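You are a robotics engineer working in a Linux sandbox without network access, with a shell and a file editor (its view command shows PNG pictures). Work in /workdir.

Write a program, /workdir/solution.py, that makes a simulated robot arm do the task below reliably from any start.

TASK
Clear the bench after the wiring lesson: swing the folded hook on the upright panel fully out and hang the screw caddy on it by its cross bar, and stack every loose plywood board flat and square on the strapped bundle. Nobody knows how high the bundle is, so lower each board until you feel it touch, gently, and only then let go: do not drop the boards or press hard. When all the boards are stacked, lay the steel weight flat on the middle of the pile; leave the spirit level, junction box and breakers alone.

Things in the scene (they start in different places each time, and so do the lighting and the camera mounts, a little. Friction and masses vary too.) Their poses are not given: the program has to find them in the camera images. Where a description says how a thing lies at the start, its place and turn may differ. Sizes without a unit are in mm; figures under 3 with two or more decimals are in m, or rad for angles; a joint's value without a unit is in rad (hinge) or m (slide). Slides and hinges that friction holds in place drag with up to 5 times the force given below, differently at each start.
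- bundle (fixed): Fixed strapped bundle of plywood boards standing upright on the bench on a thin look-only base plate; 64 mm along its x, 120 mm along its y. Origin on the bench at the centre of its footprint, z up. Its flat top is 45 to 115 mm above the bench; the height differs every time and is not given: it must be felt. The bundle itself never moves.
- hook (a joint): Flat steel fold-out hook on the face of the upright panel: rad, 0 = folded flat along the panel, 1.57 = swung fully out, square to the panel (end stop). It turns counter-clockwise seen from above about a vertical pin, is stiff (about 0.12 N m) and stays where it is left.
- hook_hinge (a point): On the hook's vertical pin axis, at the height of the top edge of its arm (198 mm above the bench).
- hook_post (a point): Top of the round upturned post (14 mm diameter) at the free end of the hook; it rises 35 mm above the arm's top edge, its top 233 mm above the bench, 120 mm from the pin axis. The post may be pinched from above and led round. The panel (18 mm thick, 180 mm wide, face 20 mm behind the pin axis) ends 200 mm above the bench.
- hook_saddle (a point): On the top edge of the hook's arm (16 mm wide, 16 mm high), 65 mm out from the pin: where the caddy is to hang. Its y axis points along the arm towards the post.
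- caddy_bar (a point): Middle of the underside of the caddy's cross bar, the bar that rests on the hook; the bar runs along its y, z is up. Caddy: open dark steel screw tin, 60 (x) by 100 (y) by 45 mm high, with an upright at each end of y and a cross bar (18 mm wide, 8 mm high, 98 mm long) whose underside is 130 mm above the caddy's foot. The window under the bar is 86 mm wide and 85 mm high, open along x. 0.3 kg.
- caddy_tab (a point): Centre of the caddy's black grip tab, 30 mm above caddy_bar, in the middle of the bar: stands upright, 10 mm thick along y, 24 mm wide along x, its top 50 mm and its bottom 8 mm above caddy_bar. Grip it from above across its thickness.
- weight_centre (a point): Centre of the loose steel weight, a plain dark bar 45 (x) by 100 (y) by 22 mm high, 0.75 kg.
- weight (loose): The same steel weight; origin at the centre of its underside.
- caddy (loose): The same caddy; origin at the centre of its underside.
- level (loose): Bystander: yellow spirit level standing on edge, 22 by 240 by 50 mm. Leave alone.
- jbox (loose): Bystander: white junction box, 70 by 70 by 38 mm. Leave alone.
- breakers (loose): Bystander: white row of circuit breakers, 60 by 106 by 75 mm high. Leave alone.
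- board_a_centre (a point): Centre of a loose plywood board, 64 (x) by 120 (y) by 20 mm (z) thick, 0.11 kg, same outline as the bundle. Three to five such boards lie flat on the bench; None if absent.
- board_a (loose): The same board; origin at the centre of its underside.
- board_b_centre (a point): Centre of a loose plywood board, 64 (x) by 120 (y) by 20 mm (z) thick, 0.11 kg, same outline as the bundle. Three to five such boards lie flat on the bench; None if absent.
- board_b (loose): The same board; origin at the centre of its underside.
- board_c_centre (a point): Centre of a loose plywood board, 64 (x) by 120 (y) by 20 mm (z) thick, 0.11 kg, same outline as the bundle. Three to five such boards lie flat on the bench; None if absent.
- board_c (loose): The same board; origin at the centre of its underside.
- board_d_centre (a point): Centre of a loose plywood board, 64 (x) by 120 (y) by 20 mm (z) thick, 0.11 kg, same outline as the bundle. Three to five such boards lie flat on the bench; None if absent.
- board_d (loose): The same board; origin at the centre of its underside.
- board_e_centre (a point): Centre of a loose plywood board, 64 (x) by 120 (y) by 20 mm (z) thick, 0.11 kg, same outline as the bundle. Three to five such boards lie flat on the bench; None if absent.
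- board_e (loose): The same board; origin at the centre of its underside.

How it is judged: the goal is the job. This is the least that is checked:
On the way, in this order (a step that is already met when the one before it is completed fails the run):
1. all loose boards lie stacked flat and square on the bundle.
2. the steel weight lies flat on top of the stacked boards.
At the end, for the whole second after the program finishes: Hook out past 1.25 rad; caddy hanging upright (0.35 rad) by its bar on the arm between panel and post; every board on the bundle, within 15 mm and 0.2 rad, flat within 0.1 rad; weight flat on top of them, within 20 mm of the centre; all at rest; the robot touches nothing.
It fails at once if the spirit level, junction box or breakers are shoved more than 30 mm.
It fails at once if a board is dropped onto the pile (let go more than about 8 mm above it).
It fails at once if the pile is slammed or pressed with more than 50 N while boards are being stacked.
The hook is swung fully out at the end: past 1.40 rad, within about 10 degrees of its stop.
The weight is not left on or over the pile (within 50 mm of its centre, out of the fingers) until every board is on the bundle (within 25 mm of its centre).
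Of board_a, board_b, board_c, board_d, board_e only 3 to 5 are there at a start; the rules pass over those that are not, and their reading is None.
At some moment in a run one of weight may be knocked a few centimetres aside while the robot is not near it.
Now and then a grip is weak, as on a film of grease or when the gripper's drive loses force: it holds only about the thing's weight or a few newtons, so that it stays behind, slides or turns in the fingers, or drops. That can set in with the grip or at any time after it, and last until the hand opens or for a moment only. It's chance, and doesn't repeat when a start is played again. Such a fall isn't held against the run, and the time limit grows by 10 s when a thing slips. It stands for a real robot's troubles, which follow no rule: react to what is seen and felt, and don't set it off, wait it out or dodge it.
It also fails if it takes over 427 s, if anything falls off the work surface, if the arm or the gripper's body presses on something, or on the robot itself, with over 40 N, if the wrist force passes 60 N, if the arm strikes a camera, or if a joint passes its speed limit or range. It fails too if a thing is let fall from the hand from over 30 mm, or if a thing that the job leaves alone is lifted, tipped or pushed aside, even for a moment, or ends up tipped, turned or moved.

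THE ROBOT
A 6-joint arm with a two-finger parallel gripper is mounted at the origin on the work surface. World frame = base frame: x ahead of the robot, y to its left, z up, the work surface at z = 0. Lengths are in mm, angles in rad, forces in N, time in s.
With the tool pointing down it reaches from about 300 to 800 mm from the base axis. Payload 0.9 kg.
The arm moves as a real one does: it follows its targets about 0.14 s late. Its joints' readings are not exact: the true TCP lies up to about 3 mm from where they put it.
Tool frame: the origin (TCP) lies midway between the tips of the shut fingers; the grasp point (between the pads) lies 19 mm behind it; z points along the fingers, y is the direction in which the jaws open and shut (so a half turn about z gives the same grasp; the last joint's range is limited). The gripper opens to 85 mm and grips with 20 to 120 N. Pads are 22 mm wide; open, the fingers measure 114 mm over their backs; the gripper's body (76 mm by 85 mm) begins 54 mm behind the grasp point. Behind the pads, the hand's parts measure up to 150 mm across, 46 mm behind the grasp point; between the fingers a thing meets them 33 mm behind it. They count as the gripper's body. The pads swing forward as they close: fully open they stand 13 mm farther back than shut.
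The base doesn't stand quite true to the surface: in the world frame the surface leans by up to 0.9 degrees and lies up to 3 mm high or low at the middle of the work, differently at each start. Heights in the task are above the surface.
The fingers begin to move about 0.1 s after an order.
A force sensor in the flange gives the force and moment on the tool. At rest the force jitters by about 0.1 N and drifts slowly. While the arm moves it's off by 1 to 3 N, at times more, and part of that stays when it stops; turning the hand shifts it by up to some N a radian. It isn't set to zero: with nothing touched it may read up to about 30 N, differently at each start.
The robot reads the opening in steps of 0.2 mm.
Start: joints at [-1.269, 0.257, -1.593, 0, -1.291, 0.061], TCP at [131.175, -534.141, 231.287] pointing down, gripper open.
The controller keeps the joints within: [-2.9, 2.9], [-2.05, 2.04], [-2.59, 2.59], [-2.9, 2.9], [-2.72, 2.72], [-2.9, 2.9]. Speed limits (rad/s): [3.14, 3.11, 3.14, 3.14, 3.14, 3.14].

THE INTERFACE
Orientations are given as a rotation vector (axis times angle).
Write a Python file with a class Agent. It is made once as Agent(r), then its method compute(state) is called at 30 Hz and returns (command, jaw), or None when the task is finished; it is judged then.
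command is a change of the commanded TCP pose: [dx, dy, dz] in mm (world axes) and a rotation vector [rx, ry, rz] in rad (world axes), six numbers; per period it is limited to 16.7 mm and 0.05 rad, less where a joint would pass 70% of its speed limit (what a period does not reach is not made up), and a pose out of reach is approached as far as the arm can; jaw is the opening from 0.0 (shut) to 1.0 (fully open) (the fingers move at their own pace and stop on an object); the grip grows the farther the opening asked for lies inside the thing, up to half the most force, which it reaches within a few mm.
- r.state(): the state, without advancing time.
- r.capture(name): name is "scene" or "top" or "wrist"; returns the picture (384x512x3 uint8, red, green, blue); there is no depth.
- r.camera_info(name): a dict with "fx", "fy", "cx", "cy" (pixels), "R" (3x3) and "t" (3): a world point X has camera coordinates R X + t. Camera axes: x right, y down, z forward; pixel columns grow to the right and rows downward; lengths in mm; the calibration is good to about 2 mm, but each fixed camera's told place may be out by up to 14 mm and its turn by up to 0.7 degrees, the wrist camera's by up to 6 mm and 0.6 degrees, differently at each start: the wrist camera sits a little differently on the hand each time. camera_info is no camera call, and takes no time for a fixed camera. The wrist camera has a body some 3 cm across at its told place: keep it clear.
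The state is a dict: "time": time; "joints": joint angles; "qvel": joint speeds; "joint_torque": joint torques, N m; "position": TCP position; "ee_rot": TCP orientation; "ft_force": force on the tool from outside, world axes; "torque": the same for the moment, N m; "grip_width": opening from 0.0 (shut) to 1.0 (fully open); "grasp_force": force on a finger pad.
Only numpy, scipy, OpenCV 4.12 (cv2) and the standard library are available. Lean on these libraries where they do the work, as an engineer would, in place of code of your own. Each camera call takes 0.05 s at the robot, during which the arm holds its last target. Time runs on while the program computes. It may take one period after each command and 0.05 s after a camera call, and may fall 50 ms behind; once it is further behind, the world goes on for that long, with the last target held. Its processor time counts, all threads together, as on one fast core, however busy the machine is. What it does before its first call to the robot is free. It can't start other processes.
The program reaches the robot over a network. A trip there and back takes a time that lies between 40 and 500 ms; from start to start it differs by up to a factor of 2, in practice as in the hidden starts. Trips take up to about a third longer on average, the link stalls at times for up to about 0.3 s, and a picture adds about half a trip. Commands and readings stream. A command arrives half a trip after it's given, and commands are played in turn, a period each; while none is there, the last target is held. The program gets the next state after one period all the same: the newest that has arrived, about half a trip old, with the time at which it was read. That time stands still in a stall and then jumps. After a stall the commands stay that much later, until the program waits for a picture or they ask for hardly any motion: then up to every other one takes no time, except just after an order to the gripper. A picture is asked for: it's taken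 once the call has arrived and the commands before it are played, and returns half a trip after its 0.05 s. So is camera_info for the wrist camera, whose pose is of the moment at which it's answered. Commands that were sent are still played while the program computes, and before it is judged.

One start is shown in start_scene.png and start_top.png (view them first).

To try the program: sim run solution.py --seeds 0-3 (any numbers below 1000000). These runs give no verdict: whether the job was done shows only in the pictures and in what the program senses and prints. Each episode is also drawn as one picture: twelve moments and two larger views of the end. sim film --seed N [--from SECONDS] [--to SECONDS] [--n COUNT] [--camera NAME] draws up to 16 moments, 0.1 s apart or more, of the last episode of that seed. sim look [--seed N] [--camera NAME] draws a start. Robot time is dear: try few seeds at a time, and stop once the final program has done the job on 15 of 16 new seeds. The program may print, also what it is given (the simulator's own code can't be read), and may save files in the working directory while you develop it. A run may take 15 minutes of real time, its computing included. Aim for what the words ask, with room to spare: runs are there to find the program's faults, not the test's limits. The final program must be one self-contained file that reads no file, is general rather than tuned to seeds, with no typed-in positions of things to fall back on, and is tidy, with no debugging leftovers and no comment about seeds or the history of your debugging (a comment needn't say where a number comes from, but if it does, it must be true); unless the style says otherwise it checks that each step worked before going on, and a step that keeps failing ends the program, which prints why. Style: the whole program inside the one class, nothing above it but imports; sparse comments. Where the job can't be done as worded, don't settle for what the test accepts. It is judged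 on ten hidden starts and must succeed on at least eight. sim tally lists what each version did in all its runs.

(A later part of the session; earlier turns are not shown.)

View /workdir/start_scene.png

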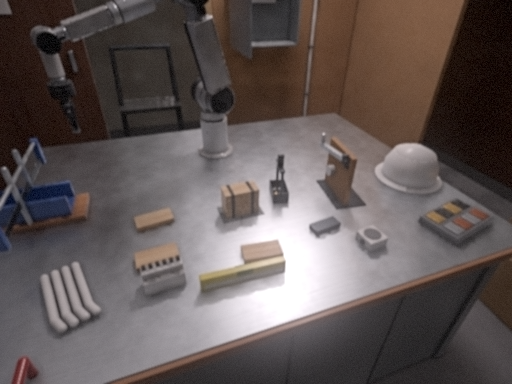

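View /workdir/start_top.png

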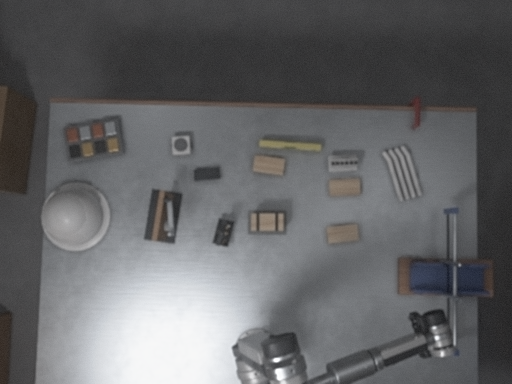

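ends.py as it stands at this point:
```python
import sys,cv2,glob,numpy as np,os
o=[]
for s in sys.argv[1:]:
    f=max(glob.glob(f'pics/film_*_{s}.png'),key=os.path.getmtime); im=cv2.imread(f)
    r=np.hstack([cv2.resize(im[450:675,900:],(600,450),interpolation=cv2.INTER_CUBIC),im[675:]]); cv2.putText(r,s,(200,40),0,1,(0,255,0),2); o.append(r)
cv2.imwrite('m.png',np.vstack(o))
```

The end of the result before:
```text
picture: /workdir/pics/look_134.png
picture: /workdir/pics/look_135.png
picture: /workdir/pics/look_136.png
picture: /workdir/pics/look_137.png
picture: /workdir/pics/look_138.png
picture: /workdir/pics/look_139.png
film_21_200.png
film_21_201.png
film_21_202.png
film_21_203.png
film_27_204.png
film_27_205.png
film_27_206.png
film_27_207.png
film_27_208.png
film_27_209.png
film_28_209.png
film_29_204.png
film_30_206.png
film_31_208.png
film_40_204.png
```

```bash
cd /workdir && python3 - <<'E'
import cv2,numpy as np,glob
o=[]
for i,s in enumerate((200,201,202,203,205,207)):
    a=cv2.imread(f'pics/look_{134+i}.png'); b=cv2.imread(sorted(glob.glob(f'pics/film_2[17]_{s}.png'))[0])[675:,600:]
    a=cv2.resize(a,(600,450),interpolation=cv2.INTER_AREA); g=lambda x:cv2.cvtColor(x,cv2.COLOR_BGR2GRAY)
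    z=cv2.resize(np.dstack([g(b),g(b),g(a)])[130:290,160:460],None,fx=3,fy=3,interpolation=cv2.INTER_CUBIC); cv2.putText(z,str(s),(5,25),0,1,(0,255,0),2); o.append(z)
cv2.imwrite('m.png',np.vstack([np.hstack(o[i:i+2]) for i in (0,2,4)]))
E
```

View /workdir/m.png

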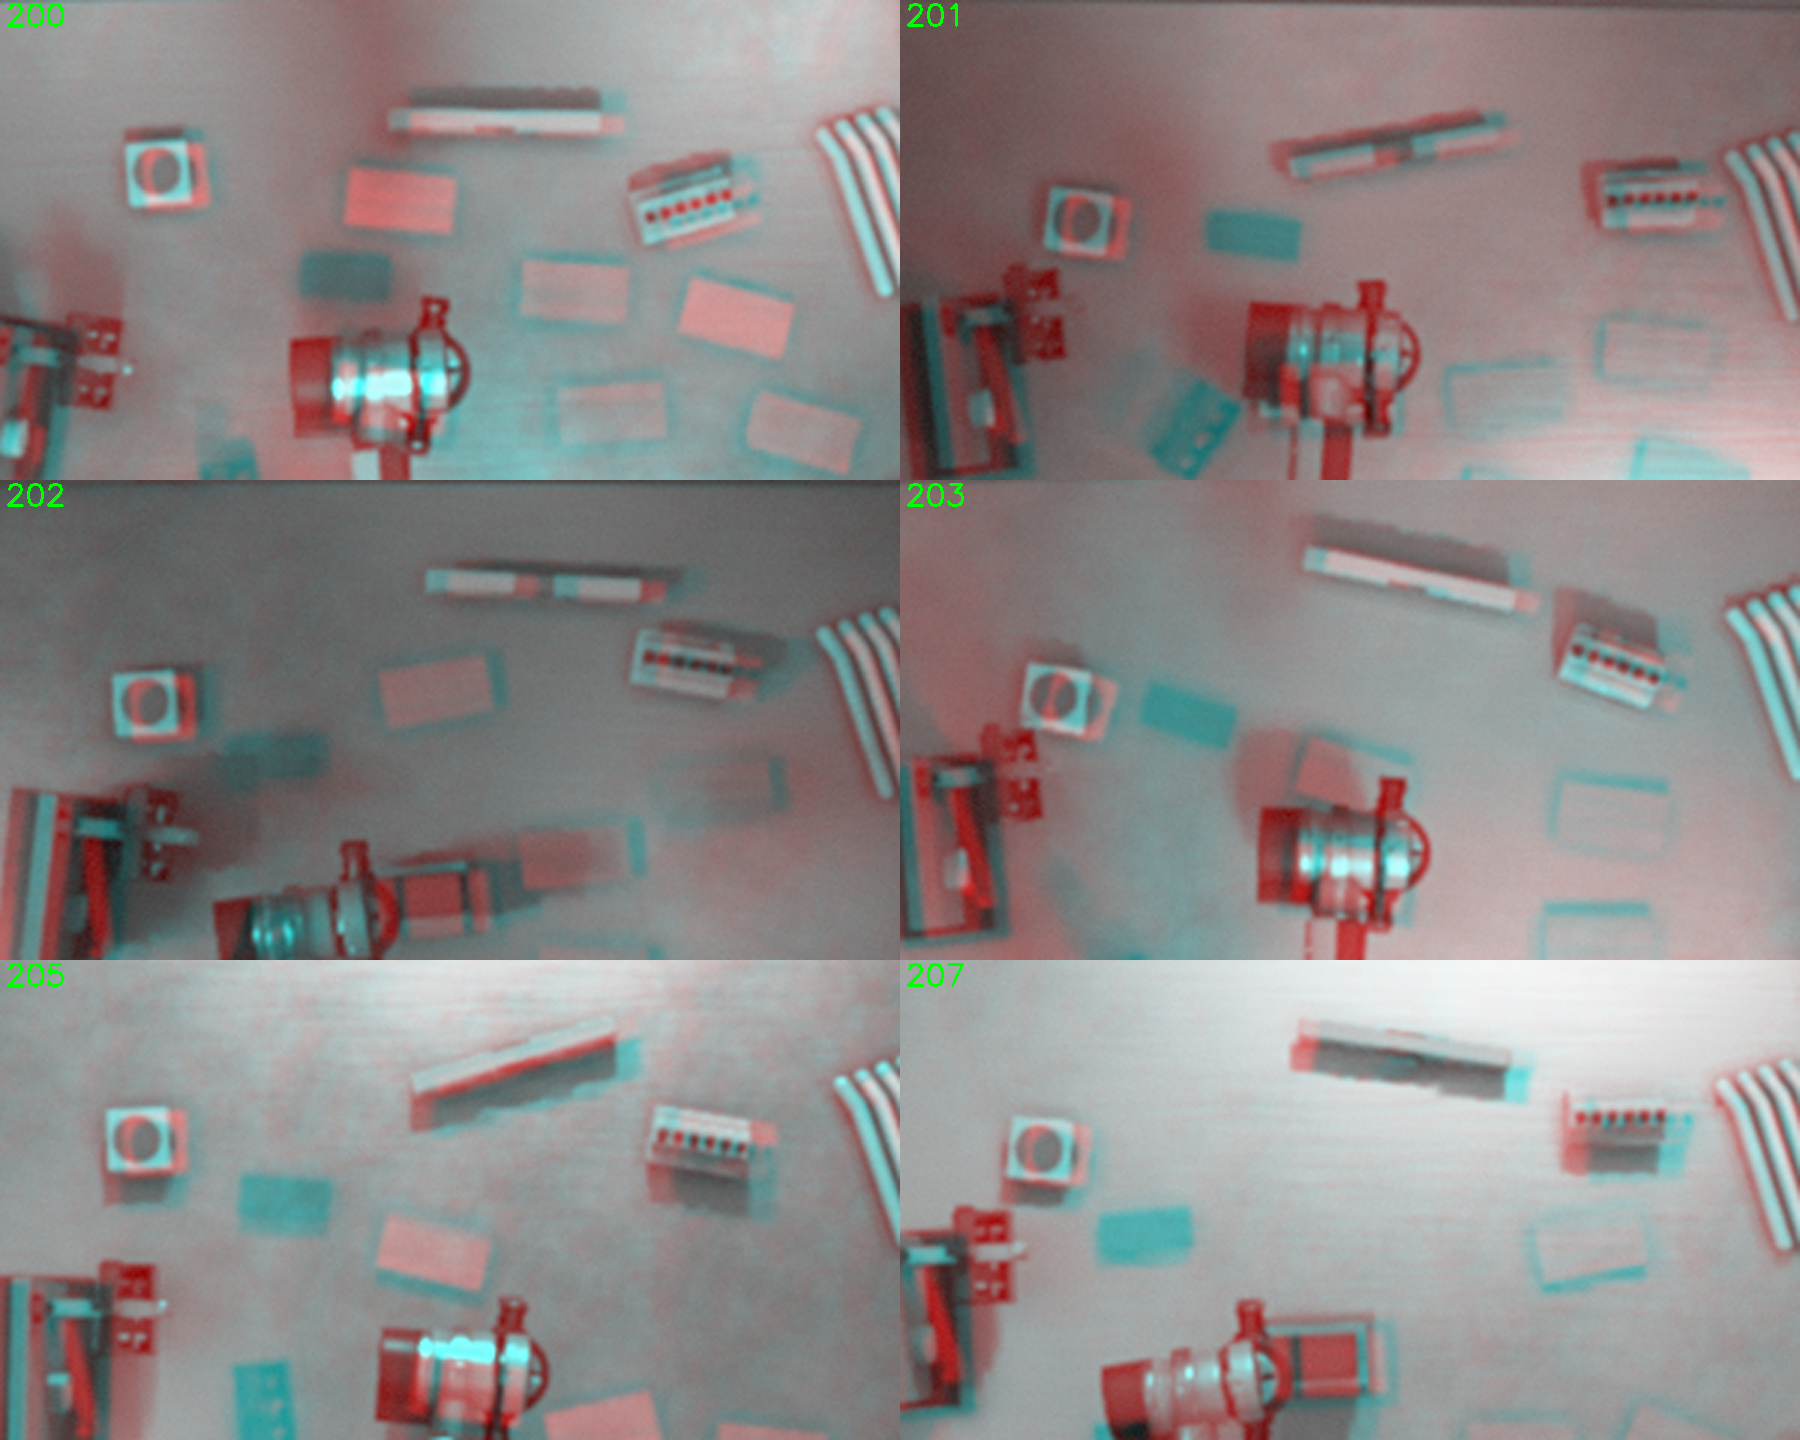

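```bash
cd /workdir && sim film --seed 203 --n 16 --camera top; cp $(ls -t pics/part_*_203.png | head -1) m1.png; python3 - <<'E'
import cv2,numpy as np
im=cv2.imread('/workdir/m1.png'); o=[]
for r in range(4):
    o.append(np.hstack([np.vstack([cv2.resize(im[225*r:225*r+12,300*c:300*c+120],(480,36)),cv2.resize(im[225*r+75:225*r+135,300*c+75:300*c+155],None,fx=6,fy=6,interpolation=cv2.INTER_CUBIC)]) for c in range(4)]))
cv2.imwrite('/workdir/m.png',np.vstack(o))
E
```

View /workdir/m.png

```text
picture: /workdir/pics/part_9_203.png
```

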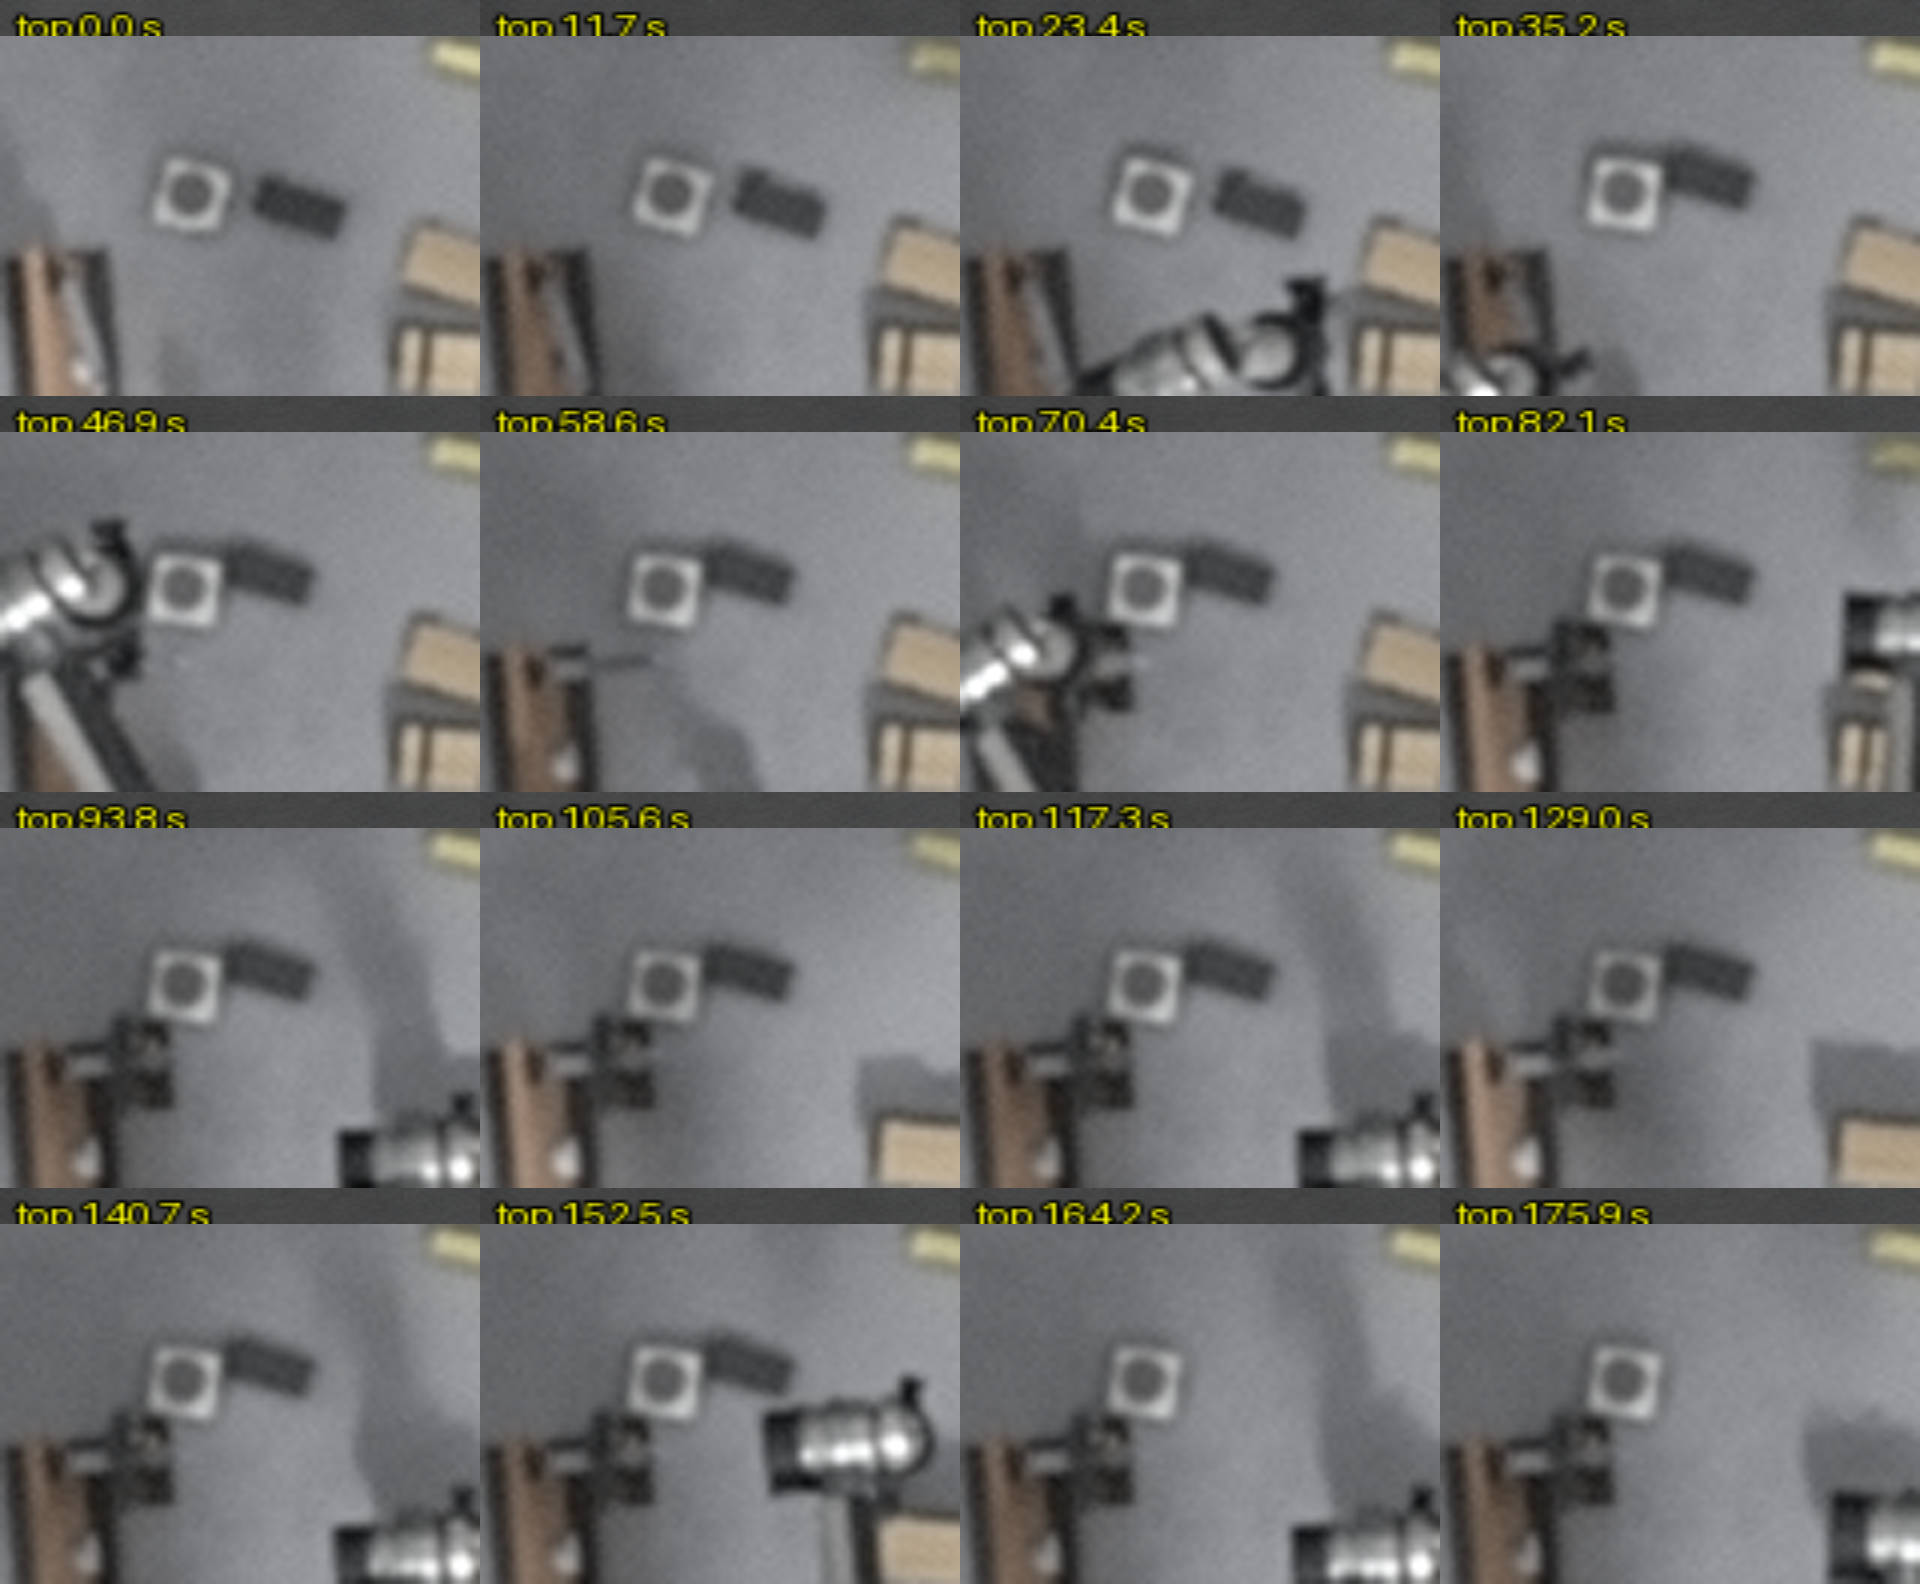

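```bash
cd /workdir && md5sum solution.py; sim run solution.py --seeds 240-243 | tee f1.txt | grep -v "on the pile, [01]\.\|drawn"; python3 ends.py 240 241 242 243
```

View /workdir/m.png

```text
255b4b1a31a2c55426ded4e5839e01ea  solution.py
seed 240: ran (201.89 s, 8.71 s of it while the program computed)
  peaks (forces smoothed over 0.04 s; joint_speed as a share of its limit): {'wrist_N': 26.66, 'joint_speed': 0.62}
  printed:
    50 s: hook out at 1.56 rad
    80 s: caddy hung 64 mm from the pin
    172 s: the weight slipped out of the fingers
    200 s: done: hook out, caddy hung, 3 boards and the weight stacked
seed 241: ran (239.42 s, 9.08 s of it while the program computed)
  peaks (forces smoothed over 0.04 s; joint_speed as a share of its limit): {'wrist_N': 27.33, 'joint_speed': 0.62}
  printed:
    56 s: hook out at 1.58 rad
    88 s: caddy hung 64 mm from the pin
    237 s: done: hook out, caddy hung, 4 boards and the weight stacked
seed 242: ran (253.45 s, 10.01 s of it while the program computed)
  peaks (forces smoothed over 0.04 s; joint_speed as a share of its limit): {'wrist_N': 29.97, 'joint_speed': 0.63}
  printed:
    53 s: hook out at 1.57 rad
    86 s: caddy hung 65 mm from the pin
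    251 s: done: hook out, caddy hung, 5 boards and the weight stacked
seed 243: ran (192.72 s, 7.87 s of it while the program computed)
  peaks (forces smoothed over 0.04 s; joint_speed as a share of its limit): {'wrist_N': 22.31, 'joint_speed': 0.61}
  printed:
    48 s: hook out at 1.57 rad
    78 s: caddy hung 65 mm from the pin
    191 s: done: hook out, caddy hung, 3 boards and the weight stacked
4 run
```

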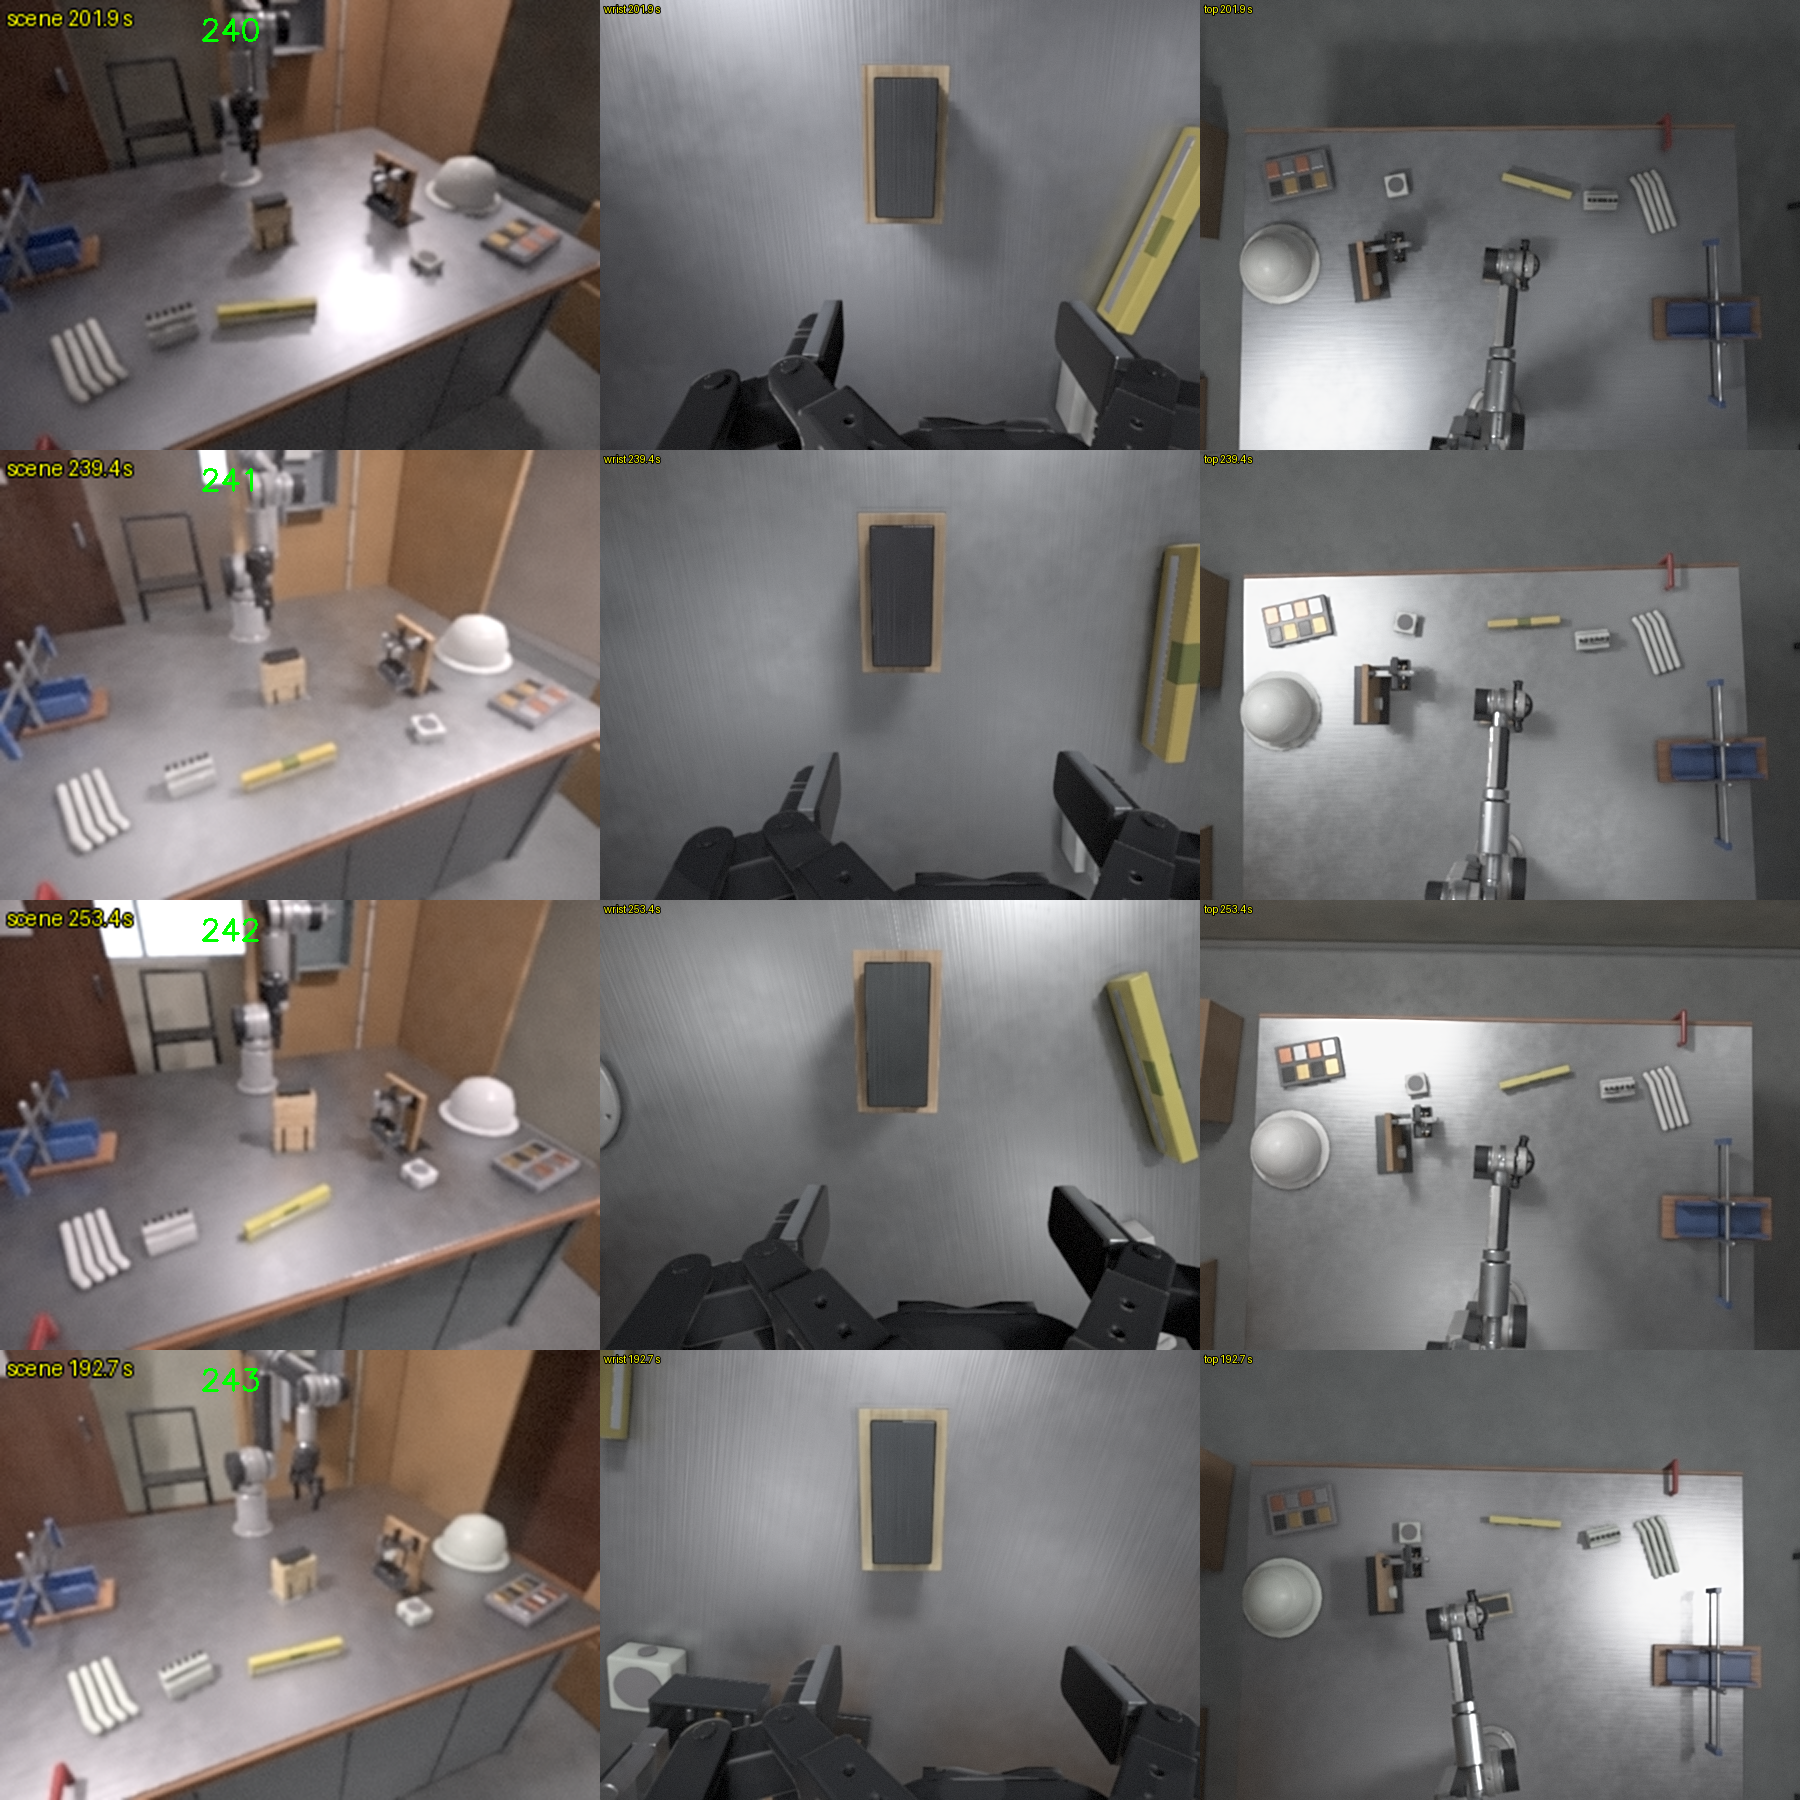

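```bash
cd /workdir && sim run solution.py --seeds 244-247 | tee f2.txt | grep -v "on the pile, [01]\.\|drawn"; python3 ends.py 244 245 246 247
```

View /workdir/m.png

```text
seed 244: ran (260.39 s, 9.83 s of it while the program computed)
  peaks (forces smoothed over 0.04 s; joint_speed as a share of its limit): {'wrist_N': 27.29, 'joint_speed': 0.59}
  printed:
    55 s: hook out at 1.56 rad
    84 s: caddy hung 65 mm from the pin
    258 s: done: hook out, caddy hung, 5 boards and the weight stacked
seed 245: ran (223.83 s, 8.68 s of it while the program computed)
  peaks (forces smoothed over 0.04 s; joint_speed as a share of its limit): {'wrist_N': 24.68, 'joint_speed': 0.61}
  printed:
    52 s: hook out at 1.55 rad
    82 s: caddy hung 64 mm from the pin
    222 s: done: hook out, caddy hung, 4 boards and the weight stacked
seed 246: ran (274.38 s, 13.1 s of it while the program computed)
  peaks (forces smoothed over 0.04 s; joint_speed as a share of its limit): {'wrist_N': 28.11, 'joint_speed': 0.61}
  printed:
    54 s: hook out at 1.58 rad
    93 s: caddy hung 65 mm from the pin
    105 s: the board slipped out of the fingers
    272 s: done: hook out, caddy hung, 5 boards and the weight stacked
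seed 247: ran (238.33 s, 8.87 s of it while the program computed)
  peaks (forces smoothed over 0.04 s; joint_speed as a share of its limit): {'wrist_N': 26.19, 'joint_speed': 0.63}
  printed:
    56 s: hook out at 1.56 rad
    89 s: caddy hung 65 mm from the pin
    236 s: done: hook out, caddy hung, 4 boards and the weight stacked
4 run
```

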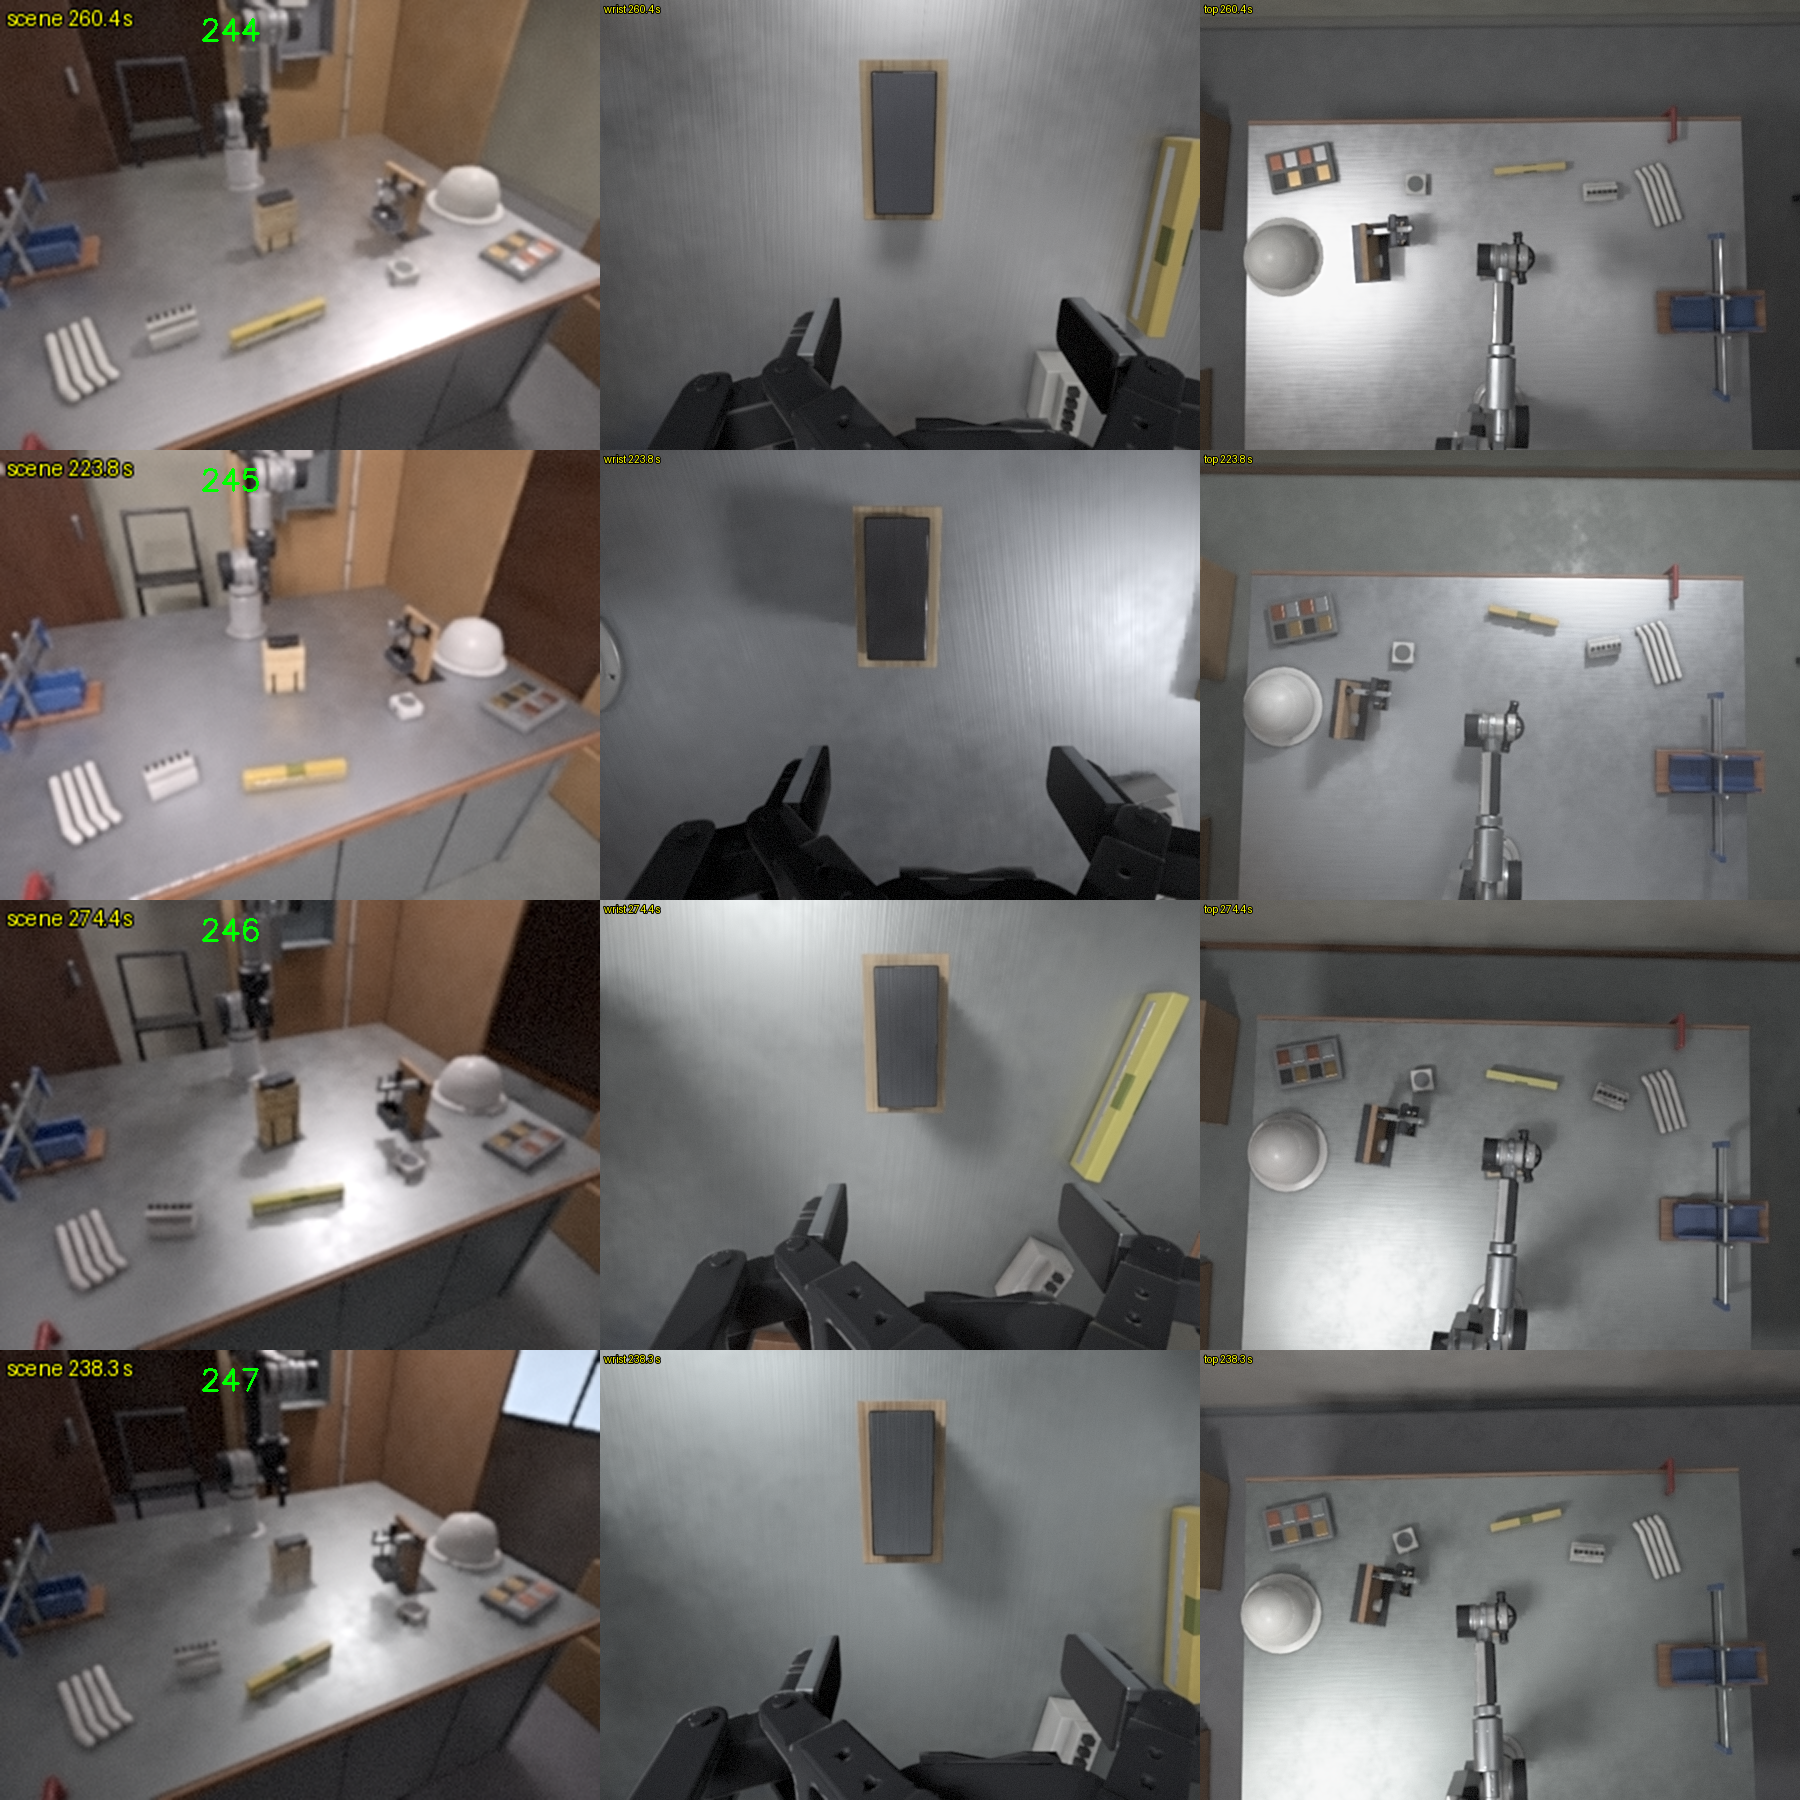

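```bash
cd /workdir && sim run solution.py --seeds 248-251 | tee f3.txt | grep -v "on the pile, [01]\.\|drawn"; python3 ends.py 248 249 250 251
```

View /workdir/m.png

```text
seed 248: ran (207.76 s, 8.65 s of it while the program computed)
  peaks (forces smoothed over 0.04 s; joint_speed as a share of its limit): {'wrist_N': 24.29, 'joint_speed': 0.61}
  printed:
    51 s: hook out at 1.56 rad
    81 s: caddy hung 64 mm from the pin
    206 s: done: hook out, caddy hung, 4 boards and the weight stacked
seed 249: ran (252.45 s, 19.88 s of it while the program computed)
  peaks (forces smoothed over 0.04 s; joint_speed as a share of its limit): {'wrist_N': 29.61, 'joint_speed': 0.63}
  printed:
    50 s: hook out at 1.57 rad
    90 s: caddy hung 64 mm from the pin
    239 s: the weight is hemmed in
    242 s: the weight is hemmed in
    244 s: the weight is hemmed in
    247 s: the weight is hemmed in
    250 s: the weight is hemmed in
    251 s: stopped: the weight is hemmed in (5 tries)
seed 250: ran (187.44 s, 8.26 s of it while the program computed)
  peaks (forces smoothed over 0.04 s; joint_speed as a share of its limit): {'wrist_N': 24.21, 'joint_speed': 0.61}
  printed:
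    52 s: hook out at 1.57 rad
    83 s: caddy hung 64 mm from the pin
    186 s: done: hook out, caddy hung, 3 boards and the weight stacked
seed 251: ran (207.8 s, 8.68 s of it while the program computed)
  peaks (forces smoothed over 0.04 s; joint_speed as a share of its limit): {'wrist_N': 26.21, 'joint_speed': 0.61}
  printed:
    51 s: hook out at 1.57 rad
    82 s: caddy hung 66 mm from the pin
    128 s: the board slipped out of the fingers
    206 s: done: hook out, caddy hung, 3 boards and the weight stacked
4 run
```

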